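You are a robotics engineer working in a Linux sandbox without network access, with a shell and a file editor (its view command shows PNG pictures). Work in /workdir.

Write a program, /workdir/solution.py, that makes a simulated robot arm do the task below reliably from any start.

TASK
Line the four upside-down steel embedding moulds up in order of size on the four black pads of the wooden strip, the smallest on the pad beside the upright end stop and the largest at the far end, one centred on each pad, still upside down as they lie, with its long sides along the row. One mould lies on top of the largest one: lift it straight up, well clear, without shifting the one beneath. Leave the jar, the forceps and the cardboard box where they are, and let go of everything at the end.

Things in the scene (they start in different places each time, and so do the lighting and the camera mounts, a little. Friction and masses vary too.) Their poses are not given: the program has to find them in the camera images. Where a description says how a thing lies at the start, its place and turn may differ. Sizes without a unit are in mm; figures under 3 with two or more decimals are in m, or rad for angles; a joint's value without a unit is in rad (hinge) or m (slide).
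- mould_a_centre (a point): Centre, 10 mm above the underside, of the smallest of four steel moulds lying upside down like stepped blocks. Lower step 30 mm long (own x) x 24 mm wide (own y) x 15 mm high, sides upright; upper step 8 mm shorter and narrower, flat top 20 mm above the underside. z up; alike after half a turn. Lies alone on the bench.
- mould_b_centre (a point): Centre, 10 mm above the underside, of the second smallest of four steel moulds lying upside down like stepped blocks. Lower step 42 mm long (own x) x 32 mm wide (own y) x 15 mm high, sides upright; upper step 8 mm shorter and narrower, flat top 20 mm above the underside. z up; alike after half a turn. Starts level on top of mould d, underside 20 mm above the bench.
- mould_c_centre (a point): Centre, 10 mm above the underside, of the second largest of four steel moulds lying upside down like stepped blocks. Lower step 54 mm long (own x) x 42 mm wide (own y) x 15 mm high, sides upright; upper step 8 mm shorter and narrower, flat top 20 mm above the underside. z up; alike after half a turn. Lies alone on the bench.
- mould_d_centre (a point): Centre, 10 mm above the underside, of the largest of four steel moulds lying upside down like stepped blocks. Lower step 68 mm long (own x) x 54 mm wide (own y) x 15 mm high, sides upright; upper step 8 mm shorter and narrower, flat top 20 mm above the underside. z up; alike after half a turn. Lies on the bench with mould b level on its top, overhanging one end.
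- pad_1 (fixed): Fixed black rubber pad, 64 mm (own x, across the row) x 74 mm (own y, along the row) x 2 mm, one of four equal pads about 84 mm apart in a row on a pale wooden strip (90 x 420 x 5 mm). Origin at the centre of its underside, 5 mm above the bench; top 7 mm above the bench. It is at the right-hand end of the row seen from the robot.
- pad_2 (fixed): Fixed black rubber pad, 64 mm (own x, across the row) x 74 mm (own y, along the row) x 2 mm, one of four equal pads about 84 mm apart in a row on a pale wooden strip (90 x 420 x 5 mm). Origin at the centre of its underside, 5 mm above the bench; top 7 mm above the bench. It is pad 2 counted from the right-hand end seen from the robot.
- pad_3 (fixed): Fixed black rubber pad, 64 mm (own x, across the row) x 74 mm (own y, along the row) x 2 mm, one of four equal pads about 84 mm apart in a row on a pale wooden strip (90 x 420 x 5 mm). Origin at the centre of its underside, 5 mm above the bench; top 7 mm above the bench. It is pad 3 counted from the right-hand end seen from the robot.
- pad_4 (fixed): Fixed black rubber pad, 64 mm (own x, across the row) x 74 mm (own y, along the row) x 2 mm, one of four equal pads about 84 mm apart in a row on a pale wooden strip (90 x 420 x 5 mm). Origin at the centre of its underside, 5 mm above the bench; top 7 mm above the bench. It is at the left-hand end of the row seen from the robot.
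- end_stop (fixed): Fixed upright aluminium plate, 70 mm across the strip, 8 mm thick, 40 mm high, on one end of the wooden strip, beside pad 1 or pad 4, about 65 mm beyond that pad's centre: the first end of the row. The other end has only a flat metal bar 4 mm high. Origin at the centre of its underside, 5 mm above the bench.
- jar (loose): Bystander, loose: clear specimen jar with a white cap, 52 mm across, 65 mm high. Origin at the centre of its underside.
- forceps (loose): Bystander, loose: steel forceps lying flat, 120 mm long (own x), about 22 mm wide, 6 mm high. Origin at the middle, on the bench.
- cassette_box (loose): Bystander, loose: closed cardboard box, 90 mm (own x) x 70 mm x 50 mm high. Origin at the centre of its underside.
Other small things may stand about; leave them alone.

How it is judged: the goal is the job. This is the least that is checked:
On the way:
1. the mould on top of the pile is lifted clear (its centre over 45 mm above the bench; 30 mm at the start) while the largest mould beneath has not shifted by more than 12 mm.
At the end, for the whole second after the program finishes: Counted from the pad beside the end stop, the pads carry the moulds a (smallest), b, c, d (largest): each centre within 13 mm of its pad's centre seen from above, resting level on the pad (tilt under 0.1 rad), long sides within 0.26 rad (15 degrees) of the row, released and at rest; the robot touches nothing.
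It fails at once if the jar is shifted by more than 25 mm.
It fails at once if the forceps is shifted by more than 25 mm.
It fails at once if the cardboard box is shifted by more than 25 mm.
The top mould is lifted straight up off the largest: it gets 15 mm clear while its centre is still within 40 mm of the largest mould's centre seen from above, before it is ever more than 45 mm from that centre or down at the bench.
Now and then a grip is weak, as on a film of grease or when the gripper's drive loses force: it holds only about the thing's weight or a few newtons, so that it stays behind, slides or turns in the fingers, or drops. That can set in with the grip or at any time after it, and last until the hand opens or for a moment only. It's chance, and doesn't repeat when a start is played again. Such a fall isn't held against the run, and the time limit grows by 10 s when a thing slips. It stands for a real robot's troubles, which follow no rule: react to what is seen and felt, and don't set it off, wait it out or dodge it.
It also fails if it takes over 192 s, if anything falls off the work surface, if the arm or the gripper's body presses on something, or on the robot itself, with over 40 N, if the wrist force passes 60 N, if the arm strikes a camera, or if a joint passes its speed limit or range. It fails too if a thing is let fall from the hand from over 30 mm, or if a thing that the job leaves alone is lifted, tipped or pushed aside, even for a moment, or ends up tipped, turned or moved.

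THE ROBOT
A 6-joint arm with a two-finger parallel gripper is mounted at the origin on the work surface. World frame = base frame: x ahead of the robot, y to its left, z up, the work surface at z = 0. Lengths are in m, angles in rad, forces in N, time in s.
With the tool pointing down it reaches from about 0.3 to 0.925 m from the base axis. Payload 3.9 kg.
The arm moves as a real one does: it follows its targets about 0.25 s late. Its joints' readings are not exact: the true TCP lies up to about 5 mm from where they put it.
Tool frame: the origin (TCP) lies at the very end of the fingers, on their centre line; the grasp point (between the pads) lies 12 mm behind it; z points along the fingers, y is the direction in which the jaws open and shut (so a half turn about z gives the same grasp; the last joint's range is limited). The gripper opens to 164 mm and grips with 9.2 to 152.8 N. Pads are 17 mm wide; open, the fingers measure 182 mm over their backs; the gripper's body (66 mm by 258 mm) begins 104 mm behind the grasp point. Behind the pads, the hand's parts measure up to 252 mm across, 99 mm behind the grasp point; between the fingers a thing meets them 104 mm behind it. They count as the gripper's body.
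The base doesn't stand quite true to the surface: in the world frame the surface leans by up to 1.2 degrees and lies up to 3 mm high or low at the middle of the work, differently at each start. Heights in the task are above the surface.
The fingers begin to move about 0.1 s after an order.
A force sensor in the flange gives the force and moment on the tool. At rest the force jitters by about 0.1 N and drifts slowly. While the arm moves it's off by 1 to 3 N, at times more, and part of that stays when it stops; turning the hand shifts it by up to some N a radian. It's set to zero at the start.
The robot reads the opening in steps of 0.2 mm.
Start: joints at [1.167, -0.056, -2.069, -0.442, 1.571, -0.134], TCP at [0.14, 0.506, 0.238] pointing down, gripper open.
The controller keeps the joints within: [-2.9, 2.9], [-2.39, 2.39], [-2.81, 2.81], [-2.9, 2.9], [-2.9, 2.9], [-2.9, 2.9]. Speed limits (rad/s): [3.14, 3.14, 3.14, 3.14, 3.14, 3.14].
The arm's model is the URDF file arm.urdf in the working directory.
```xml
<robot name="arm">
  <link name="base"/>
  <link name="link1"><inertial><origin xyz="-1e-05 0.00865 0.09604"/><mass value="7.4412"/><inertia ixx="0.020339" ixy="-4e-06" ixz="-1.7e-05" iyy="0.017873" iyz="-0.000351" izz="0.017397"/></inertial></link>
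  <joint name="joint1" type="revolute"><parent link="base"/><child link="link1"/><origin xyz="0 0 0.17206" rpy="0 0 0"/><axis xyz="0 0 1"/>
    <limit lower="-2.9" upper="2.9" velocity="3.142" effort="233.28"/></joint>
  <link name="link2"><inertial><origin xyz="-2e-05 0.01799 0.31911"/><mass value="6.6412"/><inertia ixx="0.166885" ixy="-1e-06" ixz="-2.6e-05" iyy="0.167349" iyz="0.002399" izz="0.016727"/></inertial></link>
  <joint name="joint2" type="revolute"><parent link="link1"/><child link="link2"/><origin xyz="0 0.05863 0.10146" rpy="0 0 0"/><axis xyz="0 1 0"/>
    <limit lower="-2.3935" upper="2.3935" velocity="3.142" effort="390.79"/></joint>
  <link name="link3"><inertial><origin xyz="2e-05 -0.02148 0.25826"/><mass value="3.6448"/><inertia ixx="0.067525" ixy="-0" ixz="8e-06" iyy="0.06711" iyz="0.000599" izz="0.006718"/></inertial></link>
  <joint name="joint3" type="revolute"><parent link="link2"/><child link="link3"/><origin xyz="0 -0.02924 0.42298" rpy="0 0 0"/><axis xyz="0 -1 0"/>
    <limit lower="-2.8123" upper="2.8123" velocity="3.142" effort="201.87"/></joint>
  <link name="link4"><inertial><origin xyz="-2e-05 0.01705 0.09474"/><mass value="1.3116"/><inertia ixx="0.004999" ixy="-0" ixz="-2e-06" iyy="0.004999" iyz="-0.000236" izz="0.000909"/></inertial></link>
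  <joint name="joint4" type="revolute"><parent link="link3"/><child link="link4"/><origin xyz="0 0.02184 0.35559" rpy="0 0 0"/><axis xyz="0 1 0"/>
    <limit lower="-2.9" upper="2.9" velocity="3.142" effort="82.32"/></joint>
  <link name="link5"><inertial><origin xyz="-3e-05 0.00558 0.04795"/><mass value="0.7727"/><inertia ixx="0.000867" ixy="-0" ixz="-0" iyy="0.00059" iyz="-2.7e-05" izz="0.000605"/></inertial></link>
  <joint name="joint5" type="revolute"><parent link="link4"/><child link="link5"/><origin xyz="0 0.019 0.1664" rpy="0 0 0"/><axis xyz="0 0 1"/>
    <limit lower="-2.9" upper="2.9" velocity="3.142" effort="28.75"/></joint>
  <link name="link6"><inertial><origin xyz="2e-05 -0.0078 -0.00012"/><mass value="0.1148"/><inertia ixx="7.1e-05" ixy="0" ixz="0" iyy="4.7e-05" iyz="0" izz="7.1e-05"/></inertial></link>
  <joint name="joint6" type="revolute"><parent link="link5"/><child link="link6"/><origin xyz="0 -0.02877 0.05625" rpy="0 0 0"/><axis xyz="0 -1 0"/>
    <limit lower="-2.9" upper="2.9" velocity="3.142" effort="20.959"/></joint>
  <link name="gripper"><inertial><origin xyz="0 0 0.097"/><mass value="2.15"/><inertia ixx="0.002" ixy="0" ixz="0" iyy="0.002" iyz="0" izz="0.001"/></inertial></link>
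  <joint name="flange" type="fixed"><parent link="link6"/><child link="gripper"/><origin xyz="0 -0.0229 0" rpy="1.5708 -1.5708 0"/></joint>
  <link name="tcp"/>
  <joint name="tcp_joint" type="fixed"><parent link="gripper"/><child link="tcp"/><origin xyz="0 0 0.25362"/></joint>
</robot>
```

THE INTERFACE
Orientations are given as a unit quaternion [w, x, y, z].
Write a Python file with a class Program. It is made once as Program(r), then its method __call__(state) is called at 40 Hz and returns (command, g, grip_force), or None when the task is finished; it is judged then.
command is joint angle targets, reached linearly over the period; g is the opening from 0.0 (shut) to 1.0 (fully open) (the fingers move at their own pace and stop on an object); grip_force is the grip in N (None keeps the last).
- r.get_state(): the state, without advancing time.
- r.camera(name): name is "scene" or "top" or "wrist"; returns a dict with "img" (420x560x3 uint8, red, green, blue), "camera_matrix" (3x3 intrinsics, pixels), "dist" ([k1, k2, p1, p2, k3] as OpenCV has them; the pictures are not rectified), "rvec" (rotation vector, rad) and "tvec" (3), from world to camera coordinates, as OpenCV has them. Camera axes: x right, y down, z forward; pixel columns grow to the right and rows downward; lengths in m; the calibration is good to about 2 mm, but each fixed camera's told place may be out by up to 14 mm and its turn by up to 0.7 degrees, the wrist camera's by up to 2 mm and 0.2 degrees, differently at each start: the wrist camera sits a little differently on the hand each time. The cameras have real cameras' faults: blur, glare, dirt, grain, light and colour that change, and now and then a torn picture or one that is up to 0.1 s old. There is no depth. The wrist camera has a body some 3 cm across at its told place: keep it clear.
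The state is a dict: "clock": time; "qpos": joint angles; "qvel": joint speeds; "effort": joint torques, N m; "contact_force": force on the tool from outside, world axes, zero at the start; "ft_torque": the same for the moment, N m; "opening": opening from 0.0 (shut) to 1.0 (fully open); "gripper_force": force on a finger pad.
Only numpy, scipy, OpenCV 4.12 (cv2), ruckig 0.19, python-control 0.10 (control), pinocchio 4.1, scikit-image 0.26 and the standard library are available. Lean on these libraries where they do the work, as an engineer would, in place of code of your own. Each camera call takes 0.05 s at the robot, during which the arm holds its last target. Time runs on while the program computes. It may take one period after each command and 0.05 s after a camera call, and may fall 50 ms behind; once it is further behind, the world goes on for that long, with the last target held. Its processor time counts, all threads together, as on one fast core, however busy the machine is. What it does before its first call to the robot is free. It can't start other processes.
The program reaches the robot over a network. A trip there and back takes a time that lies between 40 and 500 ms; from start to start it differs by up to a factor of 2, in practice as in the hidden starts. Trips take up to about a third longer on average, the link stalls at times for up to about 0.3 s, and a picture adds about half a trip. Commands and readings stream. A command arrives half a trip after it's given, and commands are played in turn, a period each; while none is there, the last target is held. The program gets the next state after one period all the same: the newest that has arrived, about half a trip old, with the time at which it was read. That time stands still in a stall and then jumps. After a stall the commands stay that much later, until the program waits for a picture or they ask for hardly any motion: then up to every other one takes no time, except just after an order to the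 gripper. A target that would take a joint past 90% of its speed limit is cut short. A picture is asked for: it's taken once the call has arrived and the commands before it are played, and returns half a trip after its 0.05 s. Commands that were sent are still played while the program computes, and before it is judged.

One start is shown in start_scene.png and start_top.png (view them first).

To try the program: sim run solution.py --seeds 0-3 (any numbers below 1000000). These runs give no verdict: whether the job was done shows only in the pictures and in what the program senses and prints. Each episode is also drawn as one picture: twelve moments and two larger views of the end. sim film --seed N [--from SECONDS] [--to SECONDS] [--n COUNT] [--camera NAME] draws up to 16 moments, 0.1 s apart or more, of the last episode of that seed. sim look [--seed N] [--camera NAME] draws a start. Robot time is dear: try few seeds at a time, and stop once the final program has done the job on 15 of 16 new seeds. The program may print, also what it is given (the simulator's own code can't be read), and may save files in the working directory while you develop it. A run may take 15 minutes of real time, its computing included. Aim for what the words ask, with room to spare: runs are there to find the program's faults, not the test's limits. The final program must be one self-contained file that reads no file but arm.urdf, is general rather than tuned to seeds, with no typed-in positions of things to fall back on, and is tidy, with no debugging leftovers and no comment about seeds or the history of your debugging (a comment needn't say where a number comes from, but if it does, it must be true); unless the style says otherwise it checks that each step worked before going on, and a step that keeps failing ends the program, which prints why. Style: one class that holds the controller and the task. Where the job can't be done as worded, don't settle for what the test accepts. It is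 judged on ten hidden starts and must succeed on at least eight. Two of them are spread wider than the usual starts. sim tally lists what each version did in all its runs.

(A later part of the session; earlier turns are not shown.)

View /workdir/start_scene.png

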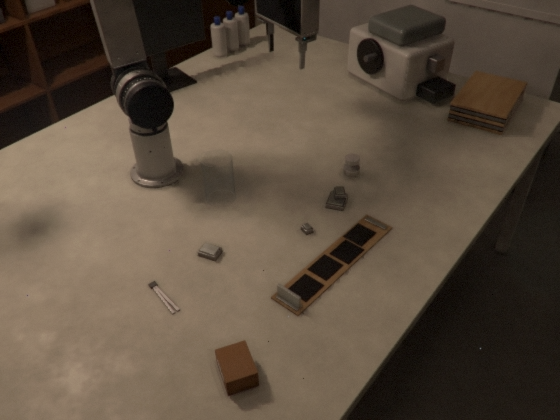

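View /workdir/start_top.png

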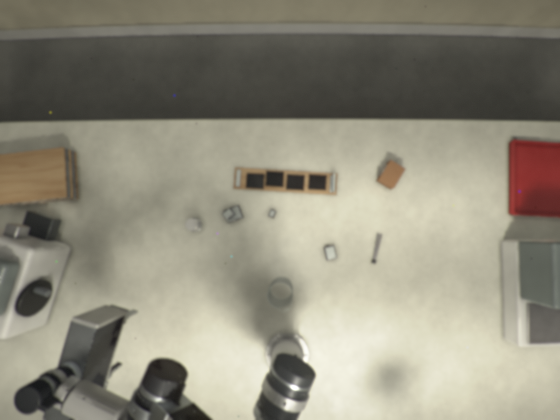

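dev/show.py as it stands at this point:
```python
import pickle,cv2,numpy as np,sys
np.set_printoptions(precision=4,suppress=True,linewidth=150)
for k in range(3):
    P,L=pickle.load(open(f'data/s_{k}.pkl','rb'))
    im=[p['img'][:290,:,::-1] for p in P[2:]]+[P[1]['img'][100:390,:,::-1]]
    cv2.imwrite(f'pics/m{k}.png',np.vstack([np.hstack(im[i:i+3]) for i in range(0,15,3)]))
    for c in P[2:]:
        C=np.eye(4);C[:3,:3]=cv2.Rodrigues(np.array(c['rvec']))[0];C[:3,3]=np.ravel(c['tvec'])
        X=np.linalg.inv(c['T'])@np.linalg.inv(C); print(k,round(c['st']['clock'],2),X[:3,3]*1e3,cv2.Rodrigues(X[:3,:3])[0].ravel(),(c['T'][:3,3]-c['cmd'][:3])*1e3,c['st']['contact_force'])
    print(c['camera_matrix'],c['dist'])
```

```bash
cd /workdir; cat > solution.py <<'E'
"""Line four steel embedding moulds up on the pads of a wooden strip, in order of size.

Everything is found with the wrist camera, by matching edge models of the known shapes in
pictures taken from several places. Each mould is measured from close by, picked, carried,
set down and checked; one that slipped or lies badly is found again and redone.

A pose is [x, y, z, yaw]: of the centre of a thing's underside, or of the TCP pointing down.
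"""
import itertools
from types import SimpleNamespace

import cv2
import numpy as np
import pinocchio as pin
from ruckig import InputParameter, Ruckig, Trajectory
from scipy import fft

# Things (m): length along their own x, width, height.
MOULDS = {"a": (0.030, 0.024), "b": (0.042, 0.032), "c": (0.054, 0.042), "d": (0.068, 0.054)}
STEP_HEIGHT, MOULD_HEIGHT, STEP_INSET = 0.015, 0.020, 0.008
PAD = (0.074, 0.064, 0.007)             # own x along the row, height from the bench
PAD_PITCH, STOP_BEYOND_PAD = 0.084, 0.065
STRIP = (0.420, 0.090, 0.005)
STOP = (0.008, 0.070, 0.045)
BOX = (0.090, 0.070, 0.050)
FORCEPS = (0.120, 0.022, 0.006)
JAR = (0.026, 0.065)                    # radius, height
BEAKER = (0.045, 0.150)                 # taller than the hand's body is above the bench in a grasp

# Robot.
PERIOD = 0.025
STROKE = 0.164
FINGER_WIDTH, FINGER_THICKNESS = 0.017, 0.009
BODY = (0.066, 0.258, 0.111)            # the last is the height of its underside above the TCP
CAMERA_OFFSET = np.array([0.075, -0.018])
SPEED, TURN_SPEED, JOINT_SPEED = 0.45, 1.6, 1.6
SETTLE_TIME = 0.4
INNER_REACH = 0.40
WRIST_RANGE = 2.7

# Handling.
GRIP_FORCE = 20.0
GRIP_HEIGHT = 0.005                     # fingertips above the mould's underside
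TOUCH_FORCE = 6.0
TRAVEL_HEIGHT = 0.085
CARRY_SPEED, CREEP_SPEED = 0.25, 0.007
RELEASE_GAP = 0.005
PLACE_TOLERANCE, TURN_TOLERANCE = 0.006, 0.12
ATTEMPTS = 5

# Vision.
LOOK_YAW = np.pi / 2
SWEEP = [(0.46, 0.31), (0.54, 0.17), (0.42, 0.02), (0.53, -0.13), (0.43, -0.28), (0.50, -0.44)]
SWEEP_HEIGHT, STRIP_LOOK_HEIGHT = 0.35, 0.18
WORK_AREA = ((0.18, -0.56), (0.88, 0.56))
CLEAR_ROWS = 232                        # the hand hides the picture below this row
FOCAL = 420.0                           # pixels, of the straightened pictures
CELL = 0.002                            # grid of the coarse search
MOULD_SEEN, PAD_SEEN, BYSTANDER_SEEN = 0.2, 0.35, 0.2


# ---------------------------------------------------------------------------------- geometry

def turn(yaw):
    c, s = np.cos(yaw), np.sin(yaw)
    return np.array([[c, -s], [s, c]])


def half_turn_error(angle):
    """The angle, folded for things that are alike after half a turn."""
    return (angle + np.pi / 2) % np.pi - np.pi / 2


def shifted(pose, along=0.0, across=0.0, up=0.0):
    return pose + np.r_[turn(pose[3]) @ (along, across), up, 0]


def at_height(pose, z):
    return np.r_[pose[:2], z, pose[3]]


def rectangle(length, width, z, near=0, far=0, foot=False, spacing=0.002):
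    """Edge points of a level rectangle, as rows of x, y, z, normal x, normal y, near, far, foot.

    near and far are the expected change of brightness going outwards (+1, -1, or 0 for either)
    on the sides that face the camera and on the others. A foot shows only on the facing sides.
    """
    rows = []
    for axis, (depth, span) in enumerate(((length, width), (width, length))):
        count = max(2, round(span / spacing))
        for side, share in itertools.product((-1, 1), (np.arange(count) + 0.5) / count - 0.5):
            normal = side * np.eye(2)[axis]
            spot = normal * depth / 2 + np.eye(2)[1 - axis] * share * span
            rows.append([*spot, z, *normal, near, far, foot])
    return np.array(rows)


def circle(radius, z, count=72):
    angles = np.arange(count) * 2 * np.pi / count
    normals = np.c_[np.cos(angles), np.sin(angles)]
    return np.c_[radius * normals, np.full(count, z), normals, np.zeros((count, 3))]


def place(edges, poses):
    """World points and normals of the edges, for each of the poses."""
    poses = np.atleast_2d(poses)
    c, s = np.cos(poses[:, 3:]), np.sin(poses[:, 3:])
    x, y, z, nx, ny = edges[:, :5].T
    points = np.dstack([c * x - s * y, s * x + c * y, np.tile(z, (len(poses), 1))])
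    return points + poses[:, None, :3], np.dstack([c * nx - s * ny, s * nx + c * ny])


def solid(pose, length, width, height, radius=0.0):
    """An upright block, its outline widened by the radius."""
    return SimpleNamespace(pose=pose, half=np.array([length, width]) / 2, radius=radius,
                           top=pose[2] + height)


def distance_to(block, points):
    """Distance seen from above."""
    local = np.abs((points[..., :2] - block.pose[:2]) @ turn(block.pose[3])) - block.half
    return np.linalg.norm(np.maximum(local, 0), axis=-1) - block.radius


# ------------------------------------------------------------------------------------ vision

def model(contrast, *edges):
    """contrast: the gradient of log brightness, per pixel, that counts as half an edge."""
    return SimpleNamespace(edges=np.vstack(edges), contrast=contrast)


def mould_model(name, on_pad=False):
    length, width = MOULDS[name]
    outline = 0 if on_pad else 1
    return model(0.08,
                 rectangle(length - STEP_INSET, width - STEP_INSET, MOULD_HEIGHT, -1, -1),
                 rectangle(length, width, STEP_HEIGHT, -1, outline),
                 rectangle(length, width, 0, outline, foot=True))


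PAD_MODEL = model(0.15, rectangle(*PAD, 1, 1))
STRIP_MODEL = model(0.05, rectangle(*STRIP, spacing=0.005))
STOP_MODEL = model(0.05, rectangle(*STOP))
BOX_MODEL = model(0.04, rectangle(*BOX, spacing=0.003))
FORCEPS_MODEL = model(0.05, rectangle(FORCEPS[0], 0.016, 0.004, spacing=0.003))
JAR_MODEL = model(0.02, circle(*JAR))
BEAKER_MODEL = model(0.015, circle(BEAKER[0], 0))


def make_view(shot):
    """Redraw a picture as a camera in the same place would see it looking straight down."""
    matrix, dist = np.array(shot["camera_matrix"]), np.array(shot["dist"])
    rotation = cv2.Rodrigues(np.array(shot["rvec"], float))[0]
    width = shot["img"].shape[1]
    corners = np.array(list(itertools.product((0.0, width), (0.0, CLEAR_ROWS))))
    rays = np.c_[cv2.undistortPoints(corners[:, None], matrix, dist)[:, 0], np.ones(4)] @ rotation
    spots = FOCAL * rays[:, :2] / -rays[:, 2:]
    origin = -spots.min(0)
    straight = np.array([[FOCAL, 0, origin[0]], [0, FOCAL, origin[1]], [0, 0, 1]])
    u, v = cv2.initUndistortRectifyMap(matrix, dist, np.diag([1.0, 1, -1]) @ rotation.T, straight,
                                       np.ptp(spots, axis=0).astype(int), cv2.CV_32FC1)
    grey = np.log(shot["img"].astype(np.float32).mean(2) + 15)
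    grey = cv2.remap(grey, u, v, cv2.INTER_CUBIC, borderMode=cv2.BORDER_REPLICATE)
    grey = cv2.GaussianBlur(grey, (0, 0), 0.7)
    seen = ((u > 2) & (u < width - 3) & (v > 2) & (v < CLEAR_ROWS)).astype(np.float32)
    gx, gy = (cv2.Scharr(grey, cv2.CV_32F, *axis, scale=1 / 32) * seen for axis in ((1, 0), (0, 1)))
    return SimpleNamespace(centre=-rotation.T @ np.ravel(shot["tvec"]), origin=origin,
                           field=cv2.merge([gx, gy, seen]))


def sample(view, points):
    """Gradient x, gradient y and whether in sight, at world points."""
    rays = (points[..., :2] - view.centre[:2]) / (view.centre[2] - points[..., 2:])
    pixels = (view.origin + FOCAL * rays).astype(np.float32)
    return np.moveaxis(cv2.remap(view.field, pixels, None, cv2.INTER_LINEAR), -1, 0)


def score(views, shape, poses):
    """How well the shape's edges show in the views, up to 1, for each of some nearby poses."""
    points, normals = place(shape.edges, poses)
    nx, ny = np.moveaxis(normals.astype(np.float32), -1, 0)
    near, far, foot = shape.edges[:, 5:].T
    total, count = 0, 0
    for view in views:
        gx, gy, seen = sample(view, points)
        facing = np.sum((view.centre[:2] - points[0, :, :2]) * normals[0], -1) > 0.02
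        weight = seen * (facing | (foot == 0))
        across, along = gx * nx + gy * ny, gx * ny - gy * nx
        expected = across * np.where(facing, near, far) >= 0
        strength = np.abs(across) * np.where(expected, 1, 0.25) - 0.5 * np.abs(along)
        total += np.sum(weight * strength / (np.hypot(gx, gy) + shape.contrast), 1)
        count += weight.sum(1)
    return total / np.maximum(count, np.sum(foot == 0))


def fit(views, shape, pose, steps=(0.002, 0.002, 0.003, 0.06), levels=4):
    """Climb to the nearest best pose, halving the steps. Returns the pose and its score."""
    points = place(shape.edges, pose)[0]
    views = [view for view in views if sample(view, points)[2].any()]
    if not views:
        return pose, 0.0
    moves = np.array(list(itertools.product(*[(0, -s, s) if s else (0,) for s in steps])))
    for level in range(levels):
        for _ in range(4):
            trials = pose + moves / 2 ** level
            scores = score(views, shape, trials)
            pose = trials[scores.argmax()]
            if scores.argmax() == 0:
                break
    return pose, scores.max()


def scan(views, shape, z, area, taken=(), turns=18, count=4):
    """The likeliest rough poses of a shape standing at height z, outside the taken solids."""
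    edges = shape.edges[shape.edges[:, 7] == 0]
    reach = int(np.hypot(*edges[:, :2].T).max() / CELL) + 2
    columns, rows = (np.subtract(area[1], area[0]) / CELL).astype(int) + 1
    size = [fft.next_fast_len(n + 2 * reach) for n in (columns, rows)]
    corner = np.array(area[0]) - reach * CELL

    # Edge directions of all views on one plane, as complex numbers of twice their angle.
    fused = 0
    for view in views:
        gx, gy, seen = cv2.split(view.field)
        power = gx * gx + gy * gy + shape.contrast ** 2
        scale = FOCAL / (view.centre[2] - z - edges[:, 2].mean())
        warp = np.c_[np.eye(2) * scale * CELL, view.origin + scale * (corner - view.centre[:2])]
        layers = cv2.merge([(gx * gx - gy * gy) / power, 2 * gx * gy / power, seen])
        fused += cv2.warpAffine(layers, warp, size, flags=cv2.INTER_LINEAR | cv2.WARP_INVERSE_MAP)
    fused = cv2.GaussianBlur(fused[..., :2] / np.maximum(fused[..., 2:], 1), (0, 0), 0.6)
    spectrum = fft.fft2(fused[..., 0] + 1j * fused[..., 1])

    yaws = np.arange(turns) * np.pi / turns
    maps = []
    for points, normals in zip(*place(edges, np.outer(yaws, [0, 0, 0, 1]))):
        template = np.zeros(spectrum.shape, np.complex64)
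        u, v = np.round(points[:, :2] / CELL).astype(int).T + reach
        np.add.at(template, (v, u), (normals @ (1, 1j)) ** 2)
        maps.append(fft.ifft2(spectrum * fft.fft2(template).conj()).real[:rows, :columns])
    maps = np.array(maps)
    best = maps.max(0)
    v, u = np.nonzero(best == cv2.dilate(best, np.ones((5, 5))))
    poses = np.c_[area[0] + CELL * np.c_[u, v], np.full(len(u), z), yaws[maps[:, v, u].argmax(0)]]
    poses = poses[np.argsort(-best[v, u])]
    for block in taken:
        poses = poses[distance_to(block, poses) > 0.008]
    return poses[:count]


def search(views, shape, z, area, taken=(), turns=18, count=4, rise=0.003):
    """Scan and fit: (pose, score) of each find, best first."""
    steps = (0.002, 0.002, rise, 0.06 * (turns > 1))
    finds = [fit(views, shape, pose, steps, levels=2)
             for pose in scan(views, shape, z, area, taken, turns, count)]
    return sorted(finds, key=lambda find: -find[1])


def around(pose, radius):
    return pose[:2] - radius, pose[:2] + radius


def find_pads(views):
    """Four pads in a row, from right to left, posed at bench height with x along the row."""
    pads = []
    for pose, quality in search(views, PAD_MODEL, 0.0, WORK_AREA, count=12):
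        if quality > PAD_SEEN and all(np.linalg.norm(pose[:2] - p[:2]) > 0.06 for p in pads):
            pads.append(at_height(np.r_[pose[:3], pose[3] % np.pi], pose[2]))
    for row in itertools.combinations(pads, 4):
        row = np.array(sorted(row, key=lambda pose: pose[1]))
        gaps = np.diff(row[:, :2], axis=0) @ turn(np.median(row[:, 3]))
        if np.abs(gaps - (PAD_PITCH, 0)).max() < 0.025:
            return row
    return None


def find_stop(views, pads):
    """The pose of the upright end stop, and by how much its end outscored the other."""
    ends = []
    for pad, side in ((pads[0], -1), (pads[-1], 1)):
        starts = [shifted(pad, side * STOP_BEYOND_PAD + along, across)
                  for along in np.arange(-0.014, 0.0141, 0.001)
                  for across in np.arange(-0.012, 0.0121, 0.003)]
        start = starts[score(views, STOP_MODEL, np.array(starts)).argmax()]
        ends.append(fit(views, STOP_MODEL, start, (0.001, 0.001, 0, 0), levels=2))
    return max(ends, key=lambda end: end[1])[0], abs(ends[0][1] - ends[1][1])


def find_bystanders(views, bench, taken):
    """Solids for the loose things that are to be left alone, by name."""
    found = {}
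    for name, shape, turns, size in (("box", BOX_MODEL, 24, BOX),
                                     ("forceps", FORCEPS_MODEL, 36, FORCEPS),
                                     ("jar", JAR_MODEL, 1, (0, 0, JAR[1], JAR[0])),
                                     ("beaker", BEAKER_MODEL, 1, (0, 0, BEAKER[1], BEAKER[0]))):
        finds = search(views, shape, bench, WORK_AREA, [*taken, *found.values()], turns, rise=0)
        if finds and finds[0][1] > BYSTANDER_SEEN:
            found[name] = solid(finds[0][0], *size)
    return found


def find_moulds(views, bench, taken):
    """The best way to explain the views as a and c alone and b on top of d."""
    piles = []
    for lower, quality in search(views, mould_model("d"), bench, WORK_AREA, taken):
        upper = search(views, mould_model("b"), lower[2] + MOULD_HEIGHT, around(lower, 0.03), count=3)
        piles.append((lower, quality + upper[0][1], upper[0][0]))
    singles = [search(views, mould_model(name), bench, WORK_AREA, taken, count=count)
               for name, count in (("a", 14), ("c", 6))]
    best, moulds = 4 * MOULD_SEEN, None
    for pile, a, c in itertools.product(piles, *singles):
        apart = min(np.linalg.norm(p[0][:2] - q[0][:2]) for p, q in ((pile, a), (pile, c), (a, c)))
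        if apart > 0.055 and pile[1] + a[1] + c[1] > best:
            best = pile[1] + a[1] + c[1]
            moulds = {"a": a[0], "b": pile[2], "c": c[0], "d": pile[0]}
    return moulds


# ------------------------------------------------------------------------------------- robot

class Program:
    """The controller and the task. The task is a generator that yields once per period."""

    def __init__(self, r):
        self.robot = r
        self.arm = pin.buildModelFromUrdf("arm.urdf")
        self.arm_data = self.arm.createData()
        self.tcp = self.arm.getFrameId("tcp")
        self.state = r.get_state()
        self.joints = np.array(self.state["qpos"], float)
        self.pose = self.measured_pose()
        self.opening = STROKE
        self.fixtures = {}      # solids of everything but the moulds
        self.moulds = {}        # last known pose of each mould
        self.targets = {}       # pose of each mould when it stands on its pad
        self.bench = 0.0
        self.steps = self.task()

    def __call__(self, state):
        self.state = state
        try:
            next(self.steps)
        except StopIteration:
            return None
        except RuntimeError as reason:
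            print(f"Stopped: {reason}")
            return None
        return self.joints, self.opening / STROKE, GRIP_FORCE

    def report(self, text):
        print(f"{self.state['clock']:5.1f} s: {text}")

    # -------------------------------------------------------------------------------- task

    def task(self):
        yield from self.survey()
        pending = ["b", "d", "c", "a"]
        for _ in range(3):
            for name in pending:
                yield from self.deliver(name)
            pending = yield from self.inspect_row()
            if not pending:
                self.report("all four moulds stand on their pads")
                return
        raise RuntimeError(f"moulds {pending} do not stay on their pads")

    def survey(self):
        """Find the strip, its first end, the bystanders and the moulds."""
        for sweep in (SWEEP, SWEEP[::-1]):
            views = []
            for x, y in sweep:
                yield from self.move(np.array([x, y, SWEEP_HEIGHT, LOOK_YAW]))
                views.append((yield from self.picture()))
            pads = find_pads(views)
            if pads is None:
                trouble = "the row of pads was not found"
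                continue
            self.bench = pads[:, 2].mean()
            strip = fit(views, STRIP_MODEL, pads.mean(0), (0.004, 0.004, 0, 0.01))[0]
            self.fixtures = {"strip": solid(strip, *STRIP)}
            self.moulds = find_moulds(views, self.bench, self.fixtures.values())
            if self.moulds is None:
                trouble = "the four moulds were not found"
                continue
            self.fixtures.update(find_bystanders(views, self.bench, self.solids()))
            if (yield from self.measure_row(pads, views)):
                return
            trouble = "the pads and the end stop were not seen clearly"
        raise RuntimeError(trouble)

    def measure_row(self, pads, sweep_views):
        """Measure the pads from close by and give each mould its own, counting from the stop."""
        views = []
        for pair, side in ((slice(0, 2), -1), (slice(2, 4), 1)):
            station = shifted(pads[pair].mean(0), side * 0.015)
            stereo = yield from self.look(station, (0.09 * side, -0.09 * side), STRIP_LOOK_HEIGHT)
            finds = [fit(stereo, PAD_MODEL, pad, levels=5) for pad in pads[pair]]
            if min(quality for _, quality in finds) < PAD_SEEN:
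                return False
            pads[pair] = [pose for pose, _ in finds]
            views += stereo
        pads[:, 2] = np.polyval(np.polyfit(pads[:, 1], pads[:, 2], 1), pads[:, 1])
        pads[:, 3] = np.median(pads[:, 3])
        stop, lead = find_stop(views + sweep_views, pads)
        strip = self.fixtures["strip"].pose
        self.bench = pads[:, 2].mean()
        self.fixtures["strip"] = solid(at_height(strip, self.bench), *STRIP)
        self.fixtures["stop"] = solid(stop, *STOP)
        self.fixtures.update({f"pad {i}": solid(pad, *PAD) for i, pad in enumerate(pads)})
        pads = sorted(pads, key=lambda pad: np.linalg.norm(pad[:2] - stop[:2]))
        self.targets = {name: shifted(pad, up=PAD[2]) for name, pad in zip("abcd", pads)}
        return lead > 0.05

    def deliver(self, name):
        """Bring one mould to its pad, starting over wherever it lies if that goes wrong."""
        radius = 0.02
        for _ in range(ATTEMPTS):
            yield from self.locate(name, radius)
            if self.in_place(name):
                return
            grasp = self.plan_grasp(name)
            radius = 0.08
            if not (yield from self.pick(name, grasp)):
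                continue
            if not (yield from self.carry(name, grasp)):
                continue
            yield from self.set_down(name, grasp)
            views = yield from self.look(self.targets[name], (0,))
            if self.check_pad(name, views):
                self.report(f"mould {name} stands on its pad")
                return
            self.report(f"mould {name} does not stand true on its pad")
        raise RuntimeError(f"mould {name} was not placed in {ATTEMPTS} attempts")

    def inspect_row(self):
        """The moulds that are not on their pads."""
        astray = []
        for pair in ("ab", "cd"):
            station = np.mean([self.targets[name] for name in pair], axis=0)
            views = yield from self.look(station, (0,), STRIP_LOOK_HEIGHT)
            astray += [name for name in pair if not self.check_pad(name, views)]
        return astray

    def check_pad(self, name, views):
        target = self.targets[name]
        pose, quality = self.best_fit(name, views, [target[2]], around(target, 0.02), rise=0)
        if quality > MOULD_SEEN:
            self.moulds[name] = pose
        return quality > MOULD_SEEN and self.in_place(name)

    def in_place(self, name):
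        error = self.moulds[name] - self.targets[name]
        return (np.linalg.norm(error[:2]) < PLACE_TOLERANCE and abs(error[2]) < 0.01
                and abs(half_turn_error(error[3])) < TURN_TOLERANCE)

    # ----------------------------------------------------------------------------- looking

    def picture(self):
        yield from self.wait(SETTLE_TIME)
        return make_view(self.robot.camera("wrist"))

    def look(self, spot, offsets, height=TRAVEL_HEIGHT):
        """Views from above the spot, with the camera shifted along x by each of the offsets."""
        x, y = spot[:2] - turn(LOOK_YAW) @ CAMERA_OFFSET
        nearest = np.sqrt(max(INNER_REACH ** 2 - y ** 2, 0.25 ** 2))
        x = max(x, nearest - min(offsets))
        views = []
        for offset in sorted(offsets, key=lambda o: o * np.sign(x - self.pose[0])):
            yield from self.travel(np.array([x + offset, y, self.bench + height, LOOK_YAW]))
            views.append((yield from self.picture()))
        return views

    def locate(self, name, radius):
        """Measure a mould that lies within about the radius of where it was last known."""
        for _ in range(3):
            last = self.moulds[name]
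            if radius > 0.02:
                views = yield from self.look(last, (-0.05, 0.05), SWEEP_HEIGHT - 0.1)
                heights = self.bench + np.array([0.003, 0.022])
                last = self.best_fit(name, views, heights, around(last, radius))[0]
            views = yield from self.look(last, (-0.08, 0, 0.08))
            pose, quality = self.best_fit(name, views, [last[2]], around(last, 0.015))
            if quality > MOULD_SEEN and -0.012 < pose[2] - self.bench < 0.04:
                self.moulds[name] = pose
                return
            radius += 0.06
        raise RuntimeError(f"mould {name} was not found lying upside down")

    def best_fit(self, name, views, heights, area, rise=0.003):
        """The best pose of the mould in the area, and its score."""
        finds = [(self.moulds[name], 0.0)]
        for z in heights:
            others = [block for block in self.mould_solids(name) if block.top > z + 0.01]
            for start in scan(views, mould_model(name), z, area, others, count=3):
                shape = mould_model(name, distance_to(self.fixtures["strip"], start) == 0)
                finds += [fit(views, shape, start + (0, 0, 0, quarter), (0.002, 0.002, rise, 0.06))
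                          for quarter in (0, np.pi / 2)]
        return max(finds, key=lambda find: find[1])

    # ---------------------------------------------------------------------------- planning

    def mould_solids(self, without=None):
        return [solid(pose, *MOULDS[name], MOULD_HEIGHT)
                for name, pose in self.moulds.items() if name != without]

    def solids(self, without=None):
        return [*self.fixtures.values(), *self.mould_solids(without)]

    @staticmethod
    def fingers(opening):
        return rectangle(FINGER_WIDTH, opening + 2 * FINGER_THICKNESS, 0, spacing=0.004)

    def clearance(self, outline, pose, solids):
        """Sideways room between an outline in the hand and the solids that it is not above."""
        points = place(outline, pose)[0]
        return min([distance_to(block, points).min() for block in solids
                    if block.top > points[..., 2].min() - 0.002], default=np.inf)

    def safe_height(self, outline, waypoints, solids):
        """The lowest TCP height at which the outline passes over all that is near its way."""
        poses = np.vstack([np.linspace(a, b, 16) for a, b in itertools.pairwise(waypoints)])
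        poses[:, 2] = 0
        points = place(outline, poses)[0]
        height = -np.inf
        for block in solids:
            near = distance_to(block, points) < 0.02
            if near.any():
                height = max(height, block.top + 0.02 - points[near, 2].min())
        return height

    def plan_grasp(self, name):
        """Choose sides, opening and depth that leave most room, at the mould and at its pad."""
        mould, target = self.moulds[name], self.targets[name]
        resting = [block for block in self.solids(name) if block.top < mould[2] + 0.01
                   and distance_to(block, mould) == 0]
        solids = [block for block in self.solids(name) if not any(block is b for b in resting)]
        body = rectangle(*BODY, spacing=0.01)
        options = []
        for quarter, gap, rise in itertools.product((0, 1), (0.014, 0.010, 0.006), (0, 0.0035)):
            length, width = MOULDS[name][::-1] if quarter else MOULDS[name]
            height = GRIP_HEIGHT + rise
            pick = self.hand_pose(shifted(mould, up=height), quarter)
            put = self.hand_pose(shifted(target, up=height), quarter)
            room = min(gap, self.clearance(self.fingers(width + 2 * gap), pick, solids),
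                       self.clearance(self.fingers(width + 2 * RELEASE_GAP), put, solids),
                       min(self.clearance(body, pose, solids) for pose in (pick, put)) - 0.005)
            options.append(SimpleNamespace(
                merit=min(room, 0.012) - 0.004 * quarter - rise + 0.01 * gap, room=room, pick=pick,
                put=put, length=length, width=width, height=height, opening=width + 2 * gap))
        grasp = max(options, key=lambda option: (option.room > 0.002, option.merit))
        if grasp.room <= 0.002:
            raise RuntimeError(f"there is no room for the hand at mould {name}")
        return grasp

    @staticmethod
    def hand_pose(pose, quarter):
        """The TCP pose for jaws across a mould's width, or across its length if quarter is 1."""
        yaws = LOOK_YAW + half_turn_error(pose[3] + quarter * np.pi / 2 - LOOK_YAW) + np.array([0, -np.pi])
        return np.r_[pose[:3], next(y for y in yaws if y - np.arctan2(pose[1], pose[0]) < WRIST_RANGE)]

    def plan_route(self, name, grasp):
        """Waypoints to the pad, around other things rather than over them where that is short."""
        outline = np.vstack([rectangle(grasp.length, grasp.width, -grasp.height, spacing=0.012),
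                             self.fingers(grasp.width)[::3], rectangle(*BODY, spacing=0.03)])
        solids = self.solids(name)
        lowest = max(grasp.pick[2], grasp.put[2]) + 0.02
        if not {"box", "jar"} <= self.fixtures.keys():
            lowest = self.bench + TRAVEL_HEIGHT + grasp.height
        middle = (grasp.pick + grasp.put) / 2
        routes = [[grasp.pick, grasp.put]]
        for dx, share in itertools.product((-0.15, -0.1, -0.05, 0.05, 0.1), (-0.5, 0, 0.5)):
            via = middle + (dx, share * (grasp.put[1] - grasp.pick[1]), 0, 0)
            if INNER_REACH < np.hypot(*via[:2]) < 0.8:
                routes.append([grasp.pick, via, grasp.put])
        options = []
        for route in routes:
            height = max(lowest, self.safe_height(outline, route, solids))
            length = np.linalg.norm(np.diff(route, axis=0)[:, :2], axis=1).sum()
            options.append((length + 0.05 * len(route) + 15 * height, height, route))
        _, height, route = min(options, key=lambda option: option[0])
        return [at_height(pose, height) for pose in route]

    # ---------------------------------------------------------------------------- handling

    def pick(self, name, grasp):
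        """Grip the mould and lift it straight up. True if it came along."""
        self.opening = grasp.opening
        yield from self.travel(at_height(grasp.pick, self.bench + TRAVEL_HEIGHT))
        yield from self.move(shifted(grasp.pick, up=MOULD_HEIGHT))
        yield from self.settle()
        touched = self.touch_sensor()
        if not ((yield from self.move(grasp.pick, 0.03, touched)) and (yield from self.settle(touched))):
            self.report(f"the fingers met something beside mould {name}")
            yield from self.withdraw()
            return False
        yield from self.jaws(0)
        if abs(self.width() - grasp.width) > 0.003 or self.state["gripper_force"] < GRIP_FORCE / 2:
            self.report(f"no proper grip on mould {name}")
            yield from self.jaws(grasp.opening)
            yield from self.withdraw()
            return False
        yield from self.move(shifted(grasp.pick, up=0.03), 0.08)
        yield from self.settle()
        if self.empty():
            self.report(f"mould {name} slipped in the lift")
            yield from self.withdraw()
            return False
        return True

    def carry(self, name, grasp):
        """Take the mould to above its pad. True if it is still in the hand."""
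        route = self.plan_route(name, grasp)
        if route[0][2] < self.pose[2]:
            route = route[1:]
        route.append(at_height(grasp.put, self.targets[name][2] + MOULD_HEIGHT + 0.004))
        self.moulds[name] = self.moulds[name].copy()

        def lost():
            if self.empty():
                return True
            self.moulds[name][:2] = self.measured_pose()[:2]
            return False

        for waypoint in route:
            if not (yield from self.move(waypoint, CARRY_SPEED, lost)):
                break
        yield from self.settle(lost)
        if lost():
            self.report(f"mould {name} slipped on the way")
            yield from self.withdraw()
            return False
        return True

    def set_down(self, name, grasp):
        """Lower the mould until it is on the pad or shifts in the grip, and let go."""
        touched = self.touch_sensor()

        def stop():
            return touched() or abs(self.width() - grasp.width) > 0.003

        if (yield from self.move(grasp.put, CREEP_SPEED, stop)):
            yield from self.settle(stop)
        yield from self.jaws(max(self.width(), grasp.width) + 2 * RELEASE_GAP)
        self.moulds[name] = self.targets[name].copy()
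        yield from self.withdraw()

    def withdraw(self):
        yield from self.move(at_height(self.pose, max(self.pose[2], self.bench + TRAVEL_HEIGHT)), 0.2)

    def width(self):
        return self.state["opening"] * STROKE

    def empty(self):
        return self.width() < 0.012

    def touch_sensor(self):
        """A test of whether the hand is pushed up more than it is now."""
        rest = self.state["contact_force"][2]
        return lambda: self.state["contact_force"][2] - rest > TOUCH_FORCE

    def jaws(self, opening):
        """Order an opening and wait until the fingers have moved and stopped again."""
        self.opening = opening
        start = last = self.width()
        began = moved = self.state["clock"]
        while self.state["clock"] < began + 2.0:
            yield
            if abs(self.width() - last) > 0.0005:
                last, moved = self.width(), self.state["clock"]
            if abs(last - start) > 0.002 and self.state["clock"] > moved + 0.25:
                return

    # ------------------------------------------------------------------------------ motion

    def measured_pose(self):
        pin.framesForwardKinematics(self.arm, self.arm_data, np.array(self.state["qpos"], float))
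        frame = self.arm_data.oMf[self.tcp]
        return np.r_[frame.translation, np.arctan2(frame.rotation[1, 0], frame.rotation[0, 0])]

    def solve(self, pose, joints):
        """Joint angles for a pose, near the given ones."""
        goal = pin.SE3(pin.rpy.rpyToMatrix(np.pi, 0, pose[3]), pose[:3])
        for _ in range(30):
            jacobian = pin.computeFrameJacobian(self.arm, self.arm_data, joints, self.tcp)
            pin.framesForwardKinematics(self.arm, self.arm_data, joints)
            error = pin.log6(self.arm_data.oMf[self.tcp].actInv(goal)).vector
            if np.linalg.norm(error) < 1e-6:
                if np.all(np.abs(joints) < self.arm.upperPositionLimit - 0.02):
                    return joints
                break
            joints = joints + np.linalg.lstsq(jacobian, error, rcond=None)[0]
        raise RuntimeError(f"the arm cannot reach {np.round(pose, 3)}")

    def travel(self, goal):
        """Move the empty hand, rising where something tall is in the way."""
        outline = np.vstack([self.fingers(max(self.opening, self.width())),
                             rectangle(*BODY, spacing=0.03)])
        height = self.safe_height(outline, [self.pose, goal], self.solids())
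        if height > self.pose[2] + 0.005:
            yield from self.move(at_height(self.pose, height))
        yield from self.move(at_height(goal, max(goal[2], height)))

    def move(self, goal, speed=SPEED, stop=None):
        """Move in a straight line. If stop() comes true, return to where it did and give False."""
        start, line = self.pose, goal - self.pose
        path = [self.joints]
        for share in np.linspace(0.1, 1, 10):
            path.append(self.solve(start + share * line, path[-1]))
        cruise = max(np.linalg.norm(line[:3]) / speed, abs(line[3]) / TURN_SPEED,
                     10 * np.abs(np.diff(path, axis=0)).max() / JOINT_SPEED, 1e-3)
        limits = InputParameter(1)
        limits.current_position, limits.target_position = [0], [cruise]
        limits.max_velocity, limits.max_acceleration, limits.max_jerk = [1], [3], [20]
        profile = Trajectory(1)
        Ruckig(1).calculate(limits, profile)
        for tick in range(1, int(profile.duration / PERIOD) + 2):
            if stop and stop():
                if speed < CARRY_SPEED:
                    yield from self.back_off()
                    return False
            self.pose = start + line * profile.at_time(min(tick * PERIOD, profile.duration))[0][0] / cruise
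            self.joints = self.solve(self.pose, self.joints)
            yield
        return not (stop and stop())

    def back_off(self):
        """Undo the part of a descent that was ordered after the latest reading."""
        yield from self.move(at_height(self.pose, max(self.pose[2], self.measured_pose()[2])))

    def wait(self, seconds):
        for _ in range(round(seconds / PERIOD)):
            yield

    def settle(self, stop=None):
        """Wait until the readings show the arm at its target. False if stop() comes true first."""
        for _ in range(round(2.0 / PERIOD)):
            if stop and stop():
                yield from self.back_off()
                return False
            if np.linalg.norm(self.measured_pose()[:3] - self.pose[:3]) < 0.0004:
                break
            yield
        return True
E
cat > dev/t4.py <<'E'
import sys,pickle,time; sys.path.insert(0,'.')
from solution import *
import solution as so
cv2.setNumThreads(1)
np.set_printoptions(precision=1,suppress=True,linewidth=170)
S=np.array([1e3,1e3,1e3,57.3])
_s=so.search
def srch(*a,**k):
    r=_s(*a,**k)
    if a[3] is WORK_AREA: print('   ',*['%s %.2f'%(p*S,s) for p,s in r[:4]])
    return r
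so.search=srch
for k in range(7):
  P,L=pickle.load(open(f'data/s_{k}.pkl','rb'));t=time.time();V=[make_view(P[i]) for i in (range(2,7) if k<3 else range(6))]
  print('---',k)
  pads=find_pads(V);b=pads[:,2].mean();strip,q=fit(V, STRIP_MODEL, pads.mean(0), (0.004, 0.004, 0, 0.01));print('strip',strip*S,q,pads.mean(0)*S)
  st,lead=find_stop(V,pads);print('stop',st*S,lead)
  tk=[solid(strip,*STRIP)];t1=time.time();M=find_moulds(V,b,tk);print({n:p*S for n,p in M.items()});t2=time.time()
  B=find_bystanders(V,b,tk+[solid(p,*MOULDS[n],.02) for n,p in M.items()]);print(list(B),t1-t,t2-t1,time.time()-t2)
E
python dev/t4.py
```

```text
--- 0
    [524.  -26.    0.   98.3] 0.58 [501.  142.    0.   98.3] 0.57 [516.   54.    0.   98.3] 0.56 [486.  222.   -1.5  98.3] 0.56
strip [513.3  96.5  -0.4  98.1] 0.39540154751677753 [506.8  98.   -0.4  98.3]
stop [537.3 -89.9   0.   98.3] 0.28827101327459237
    [ 568.  -250.    -1.9    3.4] 0.32 [ 582.  -255.     1.1   94.9] 0.18 [371.  279.    2.6 170. ] 0.18 [445.  135.   -3.4  98.3] 0.12
    [428.   20.    2.6  83.4] 0.28 [ 582.  -257.    -3.4    5.2] 0.19 [381.  277.   -0.4  83.4] 0.19 [ 586.  -233.    -1.9    3.4] 0.17
    [372.  285.   -0.4 168.3] 0.32 [379.  281.    4.1 168.3] 0.25 [ 555.  -251.    -1.9   91.7] 0.24 [ 581.  -243.    -0.4    4.8] 0.21
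{'a': array([428. ,  20. ,   2.6,  83.4]), 'b': array([ 585. , -251. ,   18.1,    5.2]), 'c': array([372. , 285. ,  -0.4, 168.3]), 'd': array([ 568. , -250. ,   -1.9,    3.4])}
    [ 578.  -433.    -0.4   20.8] 0.48 [ 574.  -423.    -0.4   20.8] 0.38 [ 566.  -429.    -0.4  109.1] 0.32 [ 583.  -422.    -0.4  110.8] 0.31
    [ 469.  -344.    -0.4   18.3] 0.47 [ 480.  -340.    -0.4   18.4] 0.39 [ 477.  -332.    -0.4   21.6] 0.34 [ 552.  -396.    -0.4   20. ] 0.28
    [472.  386.   -0.4   0. ] 0.36 [471.  380.   -0.4   0. ] 0.35 [510.  355.   -0.4   0. ] 0.34 [478.  371.   -0.4   0. ] 0.32
    [496.  356.   -0.4   0. ] 0.31 [ 518.  -370.    -0.4    0. ] 0.26 [ 498.  -378.    -0.4    0. ] 0.23 [ 489.  -391.    -0.4    0. ] 0.22
['box', 'forceps', 'jar', 'beaker'] 3.826451539993286 3.5778162479400635 6.0351338386535645
--- 1
    [633.   42.   -1.5  94.9] 0.61 [ 659.  -122.    -1.5   95.2] 0.61 [639.  -39.   -1.5  94.9] 0.60 [639.  -39.   -1.5  94.9] 0.60
strip [639.2   3.7  -1.9  95.3] 0.3818187529688143 [639.2   2.2  -1.9  95. ]
stop [ 659.4 -186.8   -1.5   95.2] 0.19024216973620178
    [471.   19.    1.1  58.3] 0.34 [ 399.  -241.     2.6   50. ] 0.19 [ 405.  -241.    -4.9  140. ] 0.19 [ 403.  -233.    -4.9   50. ] 0.19
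    [488.  128.   -0.4  -5.2] 0.38 [486.   35.    5.6  56.6] 0.21 [486.   35.    5.6  56.6] 0.21 [473.   -6.    2.6  58.3] 0.20
    [ 399.  -232.     4.1   50. ] 0.38 [464.    8.    1.1 148.3] 0.30 [479.   41.    5.6  59.7] 0.18 [484.  114.   -0.4  86.6] 0.14
{'a': array([488. , 128. ,  -0.4,  -5.2]), 'b': array([486. ,  34. ,  19.6,  58.3]), 'c': array([ 399. , -232. ,    4.1,   50. ]), 'd': array([471. ,  19. ,   1.1,  58.3])}
    [ 593.  -429.    -1.9    3.4] 0.60 [ 584.  -419.    -1.9   91.7] 0.41 [ 603.  -418.    -1.9   91.7] 0.39 [ 593.  -415.    -1.9    1.7] 0.36
    [ 444.  -315.    -1.9   20. ] 0.45 [ 607.  -383.    -1.9    3.3] 0.44 [ 456.  -310.    -1.9   21.7] 0.38 [707.  -96.   -1.9  95. ] 0.30
    [552.  345.   -1.9   0. ] 0.47 [ 666.  -441.    -1.9    0. ] 0.28 [ 646.  -373.    -1.9    0. ] 0.24 [500.  104.   -1.9   0. ] 0.24
    [ 450.  -270.    -1.9    0. ] 0.29 [559.   24.   -1.9   0. ] 0.28 [553.  110.   -1.9   0. ] 0.27 [549.    6.   -1.9   0. ] 0.25
['box', 'forceps', 'jar', 'beaker'] 1.3257181644439697 2.6884827613830566 3.7471566200256348
--- 2
    [653.   40.   -4.5  81.7] 0.63 [641.  -45.   -3.   81.7] 0.62 [ 635.  -125.    -3.    81.7] 0.62 [ 611.  -204.    -3.    81.7] 0.58
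strip [630.5 -85.5  -3.4  82.4] 0.40441214199442155 [635.  -83.5  -3.4  81.7]
stop [658.5 105.7  -4.5  81.7] 0.2853143566688606
    [526.   -4.   -6.4  83.1] 0.26 [547.  280.   -4.9 143.1] 0.23 [585.  -34.  -12.4  81.7] 0.13 [529.   10.    8.6 171.7] 0.12
    [ 408.  -254.    -3.4   83.4] 0.29 [ 410.  -253.     1.1   84.5] 0.25 [ 651.  -392.    -1.9   -5.2] 0.21 [ 668.  -388.    -0.4  183.8] 0.19
    [549.  273.   -7.9 143.4] 0.36 [524.  -21.  -10.9  -5.2] 0.20 [522.   11.    5.6  98.3] 0.19 [532.  -12.   -4.9  83.1] 0.18
{'a': array([ 408. , -254. ,   -3.4,   83.4]), 'b': array([525. ,  10. ,  16.6,  98.3]), 'c': array([549. , 273. ,  -7.9, 143.4]), 'd': array([526. ,  -4. ,  -6.4,  83.1])}
    [ 677.  -421.    -3.4  170.8] 0.54 [ 687.  -412.    -3.4   82.5] 0.41 [ 668.  -409.    -3.4   82.5] 0.38 [ 661.  -418.    -3.4  169.1] 0.36
    [ 397.  -338.    -3.4  150. ] 0.45 [ 408.  -344.    -3.4  150. ] 0.39 [ 404.  -352.    -3.4  145. ] 0.36 [700.  -13.   -3.4  83.3] 0.30
    [447.  293.   -3.4   0. ] 0.35 [485.  324.   -3.4   0. ] 0.24 [ 739.  -449.    -3.4    0. ] 0.22 [719.   50.   -3.4   0. ] 0.21
    [ 395.  -276.    -3.4    0. ] 0.26 [742.   70.   -3.4   0. ] 0.22 [563.   87.   -3.4   0. ] 0.21 [ 443.  -310.    -3.4    0. ] 0.21
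['box', 'forceps', 'jar', 'beaker'] 1.0959222316741943 2.083003044128418 3.13171648979187
--- 3
    [654.   -5.   -3.   83.4] 0.61 [657.   80.   -3.   83.4] 0.61 [640.  -89.   -4.5  83.4] 0.60 [677.  164.   -6.   83.4] 0.59
strip [655.5  36.   -4.1  83.4] 0.3800145179757418 [657.   37.5  -4.1  83.4]
stop [676.3 227.1  -6.   83.4] 0.09869181117629622
    [ 563.  -231.    -1.1   45.2] 0.36 [539.   20.   -2.6   0. ] 0.25 [515.   20.   -4.1  -1.7] 0.24 [526.   20.   -4.1   0. ] 0.23
    [440.   70.    0.4 100. ] 0.34 [ 585.  -221.    -1.1  131.7] 0.23 [ 545.  -240.    10.9   23.1] 0.23 [ 571.  -207.    -1.1  136.6] 0.21
    [526.   20.   -2.6  88.3] 0.39 [ 573.  -221.    -1.1  134.9] 0.26 [ 552.  -233.    -1.1   42. ] 0.23 [ 555.  -249.    13.9  114.9] 0.21
{'a': array([440. ,  70. ,   0.4, 100. ]), 'b': array([ 550. , -240. ,   23.4,   23.1]), 'c': array([526. ,  20. ,  -2.6,  88.3]), 'd': array([ 563. , -231. ,   -1.1,   45.2])}
    [ 637.  -426.    -4.1   31.7] 0.39 [ 642.  -434.    -4.1   31.7] 0.39 [ 633.  -439.    -4.1  121.7] 0.37 [ 874.  -107.    -4.1   90. ] 0.21
    [ 424.  -350.    -4.1   21.6] 0.38 [ 426.  -358.    -4.1   21.7] 0.38 [ 439.  -353.    -4.1   21.7] 0.34 [553.   52.   -4.1  90. ] 0.26
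    [516.  427.   -4.1   0. ] 0.52 [565.  443.   -4.1   0. ] 0.31 [289.   34.   -4.1   0. ] 0.26 [ 643.  -497.    -4.1    0. ] 0.17
    [251.   23.   -4.1   0. ] 0.49 [188.    2.   -4.1   0. ] 0.26 [556.    6.   -4.1   0. ] 0.23 [569.   94.   -4.1   0. ] 0.20
['box', 'forceps', 'jar', 'beaker'] 1.5718021392822266 1.4423227310180664 2.857719659805298
--- 4
    [677.  182.   -4.5  88.3] 0.59 [682.  -66.    0.   88.3] 0.58 [682.  -66.    0.   88.3] 0.58 [680.   14.   -1.5  88.3] 0.58
strip [682.2  59.   -1.5  87.3] 0.397791709249449 [677.8  58.5  -1.5  88.3]
stop [ 672.  -132.7    0.    88.3] 0.1615913219777339
    [569.   64.   -1.5   1.7] 0.26 [447.  109.    3.  151.7] 0.22 [457.   96.    0.   61.7] 0.21 [734.  14.  -3.  90.] 0.10
    [ 532.  -115.     3.   143.4] 0.31 [575.   65.   13.5 118.3] 0.24 [578.   69.    4.5  30. ] 0.20 [471.  113.    3.  153.4] 0.19
    [456.  104.    3.   61.7] 0.33 [552.   64.   -3.   91.7] 0.23 [588.   60.   16.5 120. ] 0.20 [580.   68.    6.   28.3] 0.14
{'a': array([ 532. , -115. ,    3. ,  143.4]), 'b': array([583. ,  69. ,  18.5,  28.3]), 'c': array([456. , 104. ,   3. ,  61.7]), 'd': array([569. ,  64. ,  -1.5,   1.7])}
    [ 612.  -407.    -1.5  163.3] 0.54 [ 605.  -405.    -1.5  163.3] 0.50 [ 642.  -416.    -1.5  163.3] 0.39 [ 590.  -400.    -1.5  161.6] 0.38
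    [ 371.  -318.    -1.5   38.3] 0.44 [ 383.  -309.    -1.5   40. ] 0.41 [ 394.  -300.    -1.5   38.3] 0.35 [ 380.  -320.    -1.5   48.3] 0.32
    [430.  384.   -1.5   0. ] 0.36 [484.  386.   -1.5   0. ] 0.29 [446.  373.   -1.5   0. ] 0.27 [598.  118.   -1.5   0. ] 0.26
    [251.   22.   -1.5   0. ] 0.44 [587.  -12.   -1.5   0. ] 0.28 [593.   -9.   -1.5   0. ] 0.27 [601.  137.   -1.5   0. ] 0.27
['box', 'forceps', 'jar', 'beaker'] 0.7009537220001221 1.499213457107544 3.7585031986236572
--- 5
    [636.   36.   -7.5  95.2] 0.56 [635.   36.   -4.5  95.2] 0.56 [643.  -50.   -3.   95.2] 0.56 [ 661.  -128.    -3.    95.2] 0.55
strip [651.8  -8.8  -4.9  94.8] 0.3891830154139063 [643.2  -5.8  -4.9  95.2]
stop [631.7 183.   -6.   95.2] 0.1406517784555033
    [ 529.  -297.     7.1  116.9] 0.32 [451.  231.    4.1  18.3] 0.21 [450.  248.   -0.4 106.6] 0.17 [ 546.  -319.   -15.4  129.7] 0.14
    [492.   59.    4.1  44.8] 0.28 [ 510.  -294.    -0.4  116.6] 0.19 [ 509.  -285.    -4.9   26.6] 0.19 [440.  230.   -0.4 110. ] 0.18
    [453.  237.   -0.4  16.6] 0.35 [ 523.  -285.     8.6   26.6] 0.30 [456.  228.   -0.4  16.6] 0.24 [ 521.  -296.    -6.4  115.2] 0.21
{'a': array([492. ,  59. ,   4.1,  44.8]), 'b': array([ 533. , -316. ,   28.6,  135.2]), 'c': array([453. , 237. ,  -0.4,  16.6]), 'd': array([ 529. , -297. ,    7.1,  116.9])}
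    [ 651.  -391.    -4.9  157.5] 0.41 [ 639.  -386.    -4.9  157.5] 0.38 [873.   -8.   -4.9  90. ] 0.20 [873.  -24.   -4.9  91.7] 0.20
    [ 427.  -375.    -4.9   15. ] 0.45 [ 442.  -371.    -4.9   15. ] 0.38 [ 509.  -337.    -4.9  118.3] 0.34 [ 505.  -329.    -4.9  118.3] 0.34
    [517.  335.   -4.9   0. ] 0.46 [511.  329.   -4.9   0. ] 0.45 [525.  315.   -4.9   0. ] 0.36 [ 722.  -393.    -4.9    0. ] 0.20
    [254.   24.   -4.9   0. ] 0.51 [ 465.  -331.    -4.9    0. ] 0.25 [ 461.  -321.    -4.9    0. ] 0.23 [ 447.  -333.    -4.9    0. ] 0.22
['box', 'forceps', 'jar', 'beaker'] 0.6196534633636475 1.6514217853546143 2.497844696044922
--- 6
    [652.   53.   -4.5  84.8] 0.62 [656.  -27.    1.5  84.8] 0.61 [ 640.  -114.     0.    84.8] 0.60 [665.  141.    0.   84.8] 0.60
strip [649.8  12.7  -0.8  84.5] 0.3848531775407701 [653.2  13.2  -0.8  84.8]
stop [665.4 211.8   0.   84.8] 0.16581911281530515
    [530.   95.   -2.3  91.7] 0.35 [341.  279.    9.7  43.4] 0.24 [529.  108.    0.7  91.7] 0.22 [346.  265.  -11.3 131.7] 0.21
    [ 541.  -160.     6.7   15.2] 0.37 [356.  280.   -0.8 131.4] 0.21 [ 540.  -150.    -5.2   15.5] 0.20 [537.   82.   -8.3 106.6] 0.19
    [341.  274.    0.7  41.7] 0.37 [530.  109.   -2.3   1.7] 0.27 [523.  104.    2.2  91.7] 0.23 [529.  122.   -0.8   1.7] 0.22
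{'a': array([ 541. , -160. ,    6.7,   15.2]), 'b': array([533. ,  81. ,  22.3, 106.6]), 'c': array([341. , 274. ,   0.7,  41.7]), 'd': array([530. ,  95. ,  -2.3,  91.7])}
    [ 689.  -365.    -0.8   13.3] 0.62 [ 680.  -366.    -0.8   11.6] 0.50 [ 668.  -359.    -0.8  101.6] 0.38 [ 676.  -358.    -0.8  105. ] 0.32
    [ 433.  -326.    -0.8   11.6] 0.51 [ 447.  -323.    -0.8   11.6] 0.45 [ 713.  -412.    -0.8   11.7] 0.28 [496.  136.   -0.8   0. ] 0.27
    [508.  349.   -0.8   0. ] 0.48 [516.  350.   -0.8   0. ] 0.47 [ 645.  -313.    -0.8    0. ] 0.32 [508.  371.   -0.8   0. ] 0.29
    [254.   25.   -0.8   0. ] 0.58 [ 559.  -136.    -0.8    0. ] 0.27 [ 551.  -128.    -0.8    0. ] 0.27 [678.  243.   -0.8   0. ] 0.23
['box', 'forceps', 'jar', 'beaker'] 0.750863790512085 1.574760913848877 2.375607490539551
```

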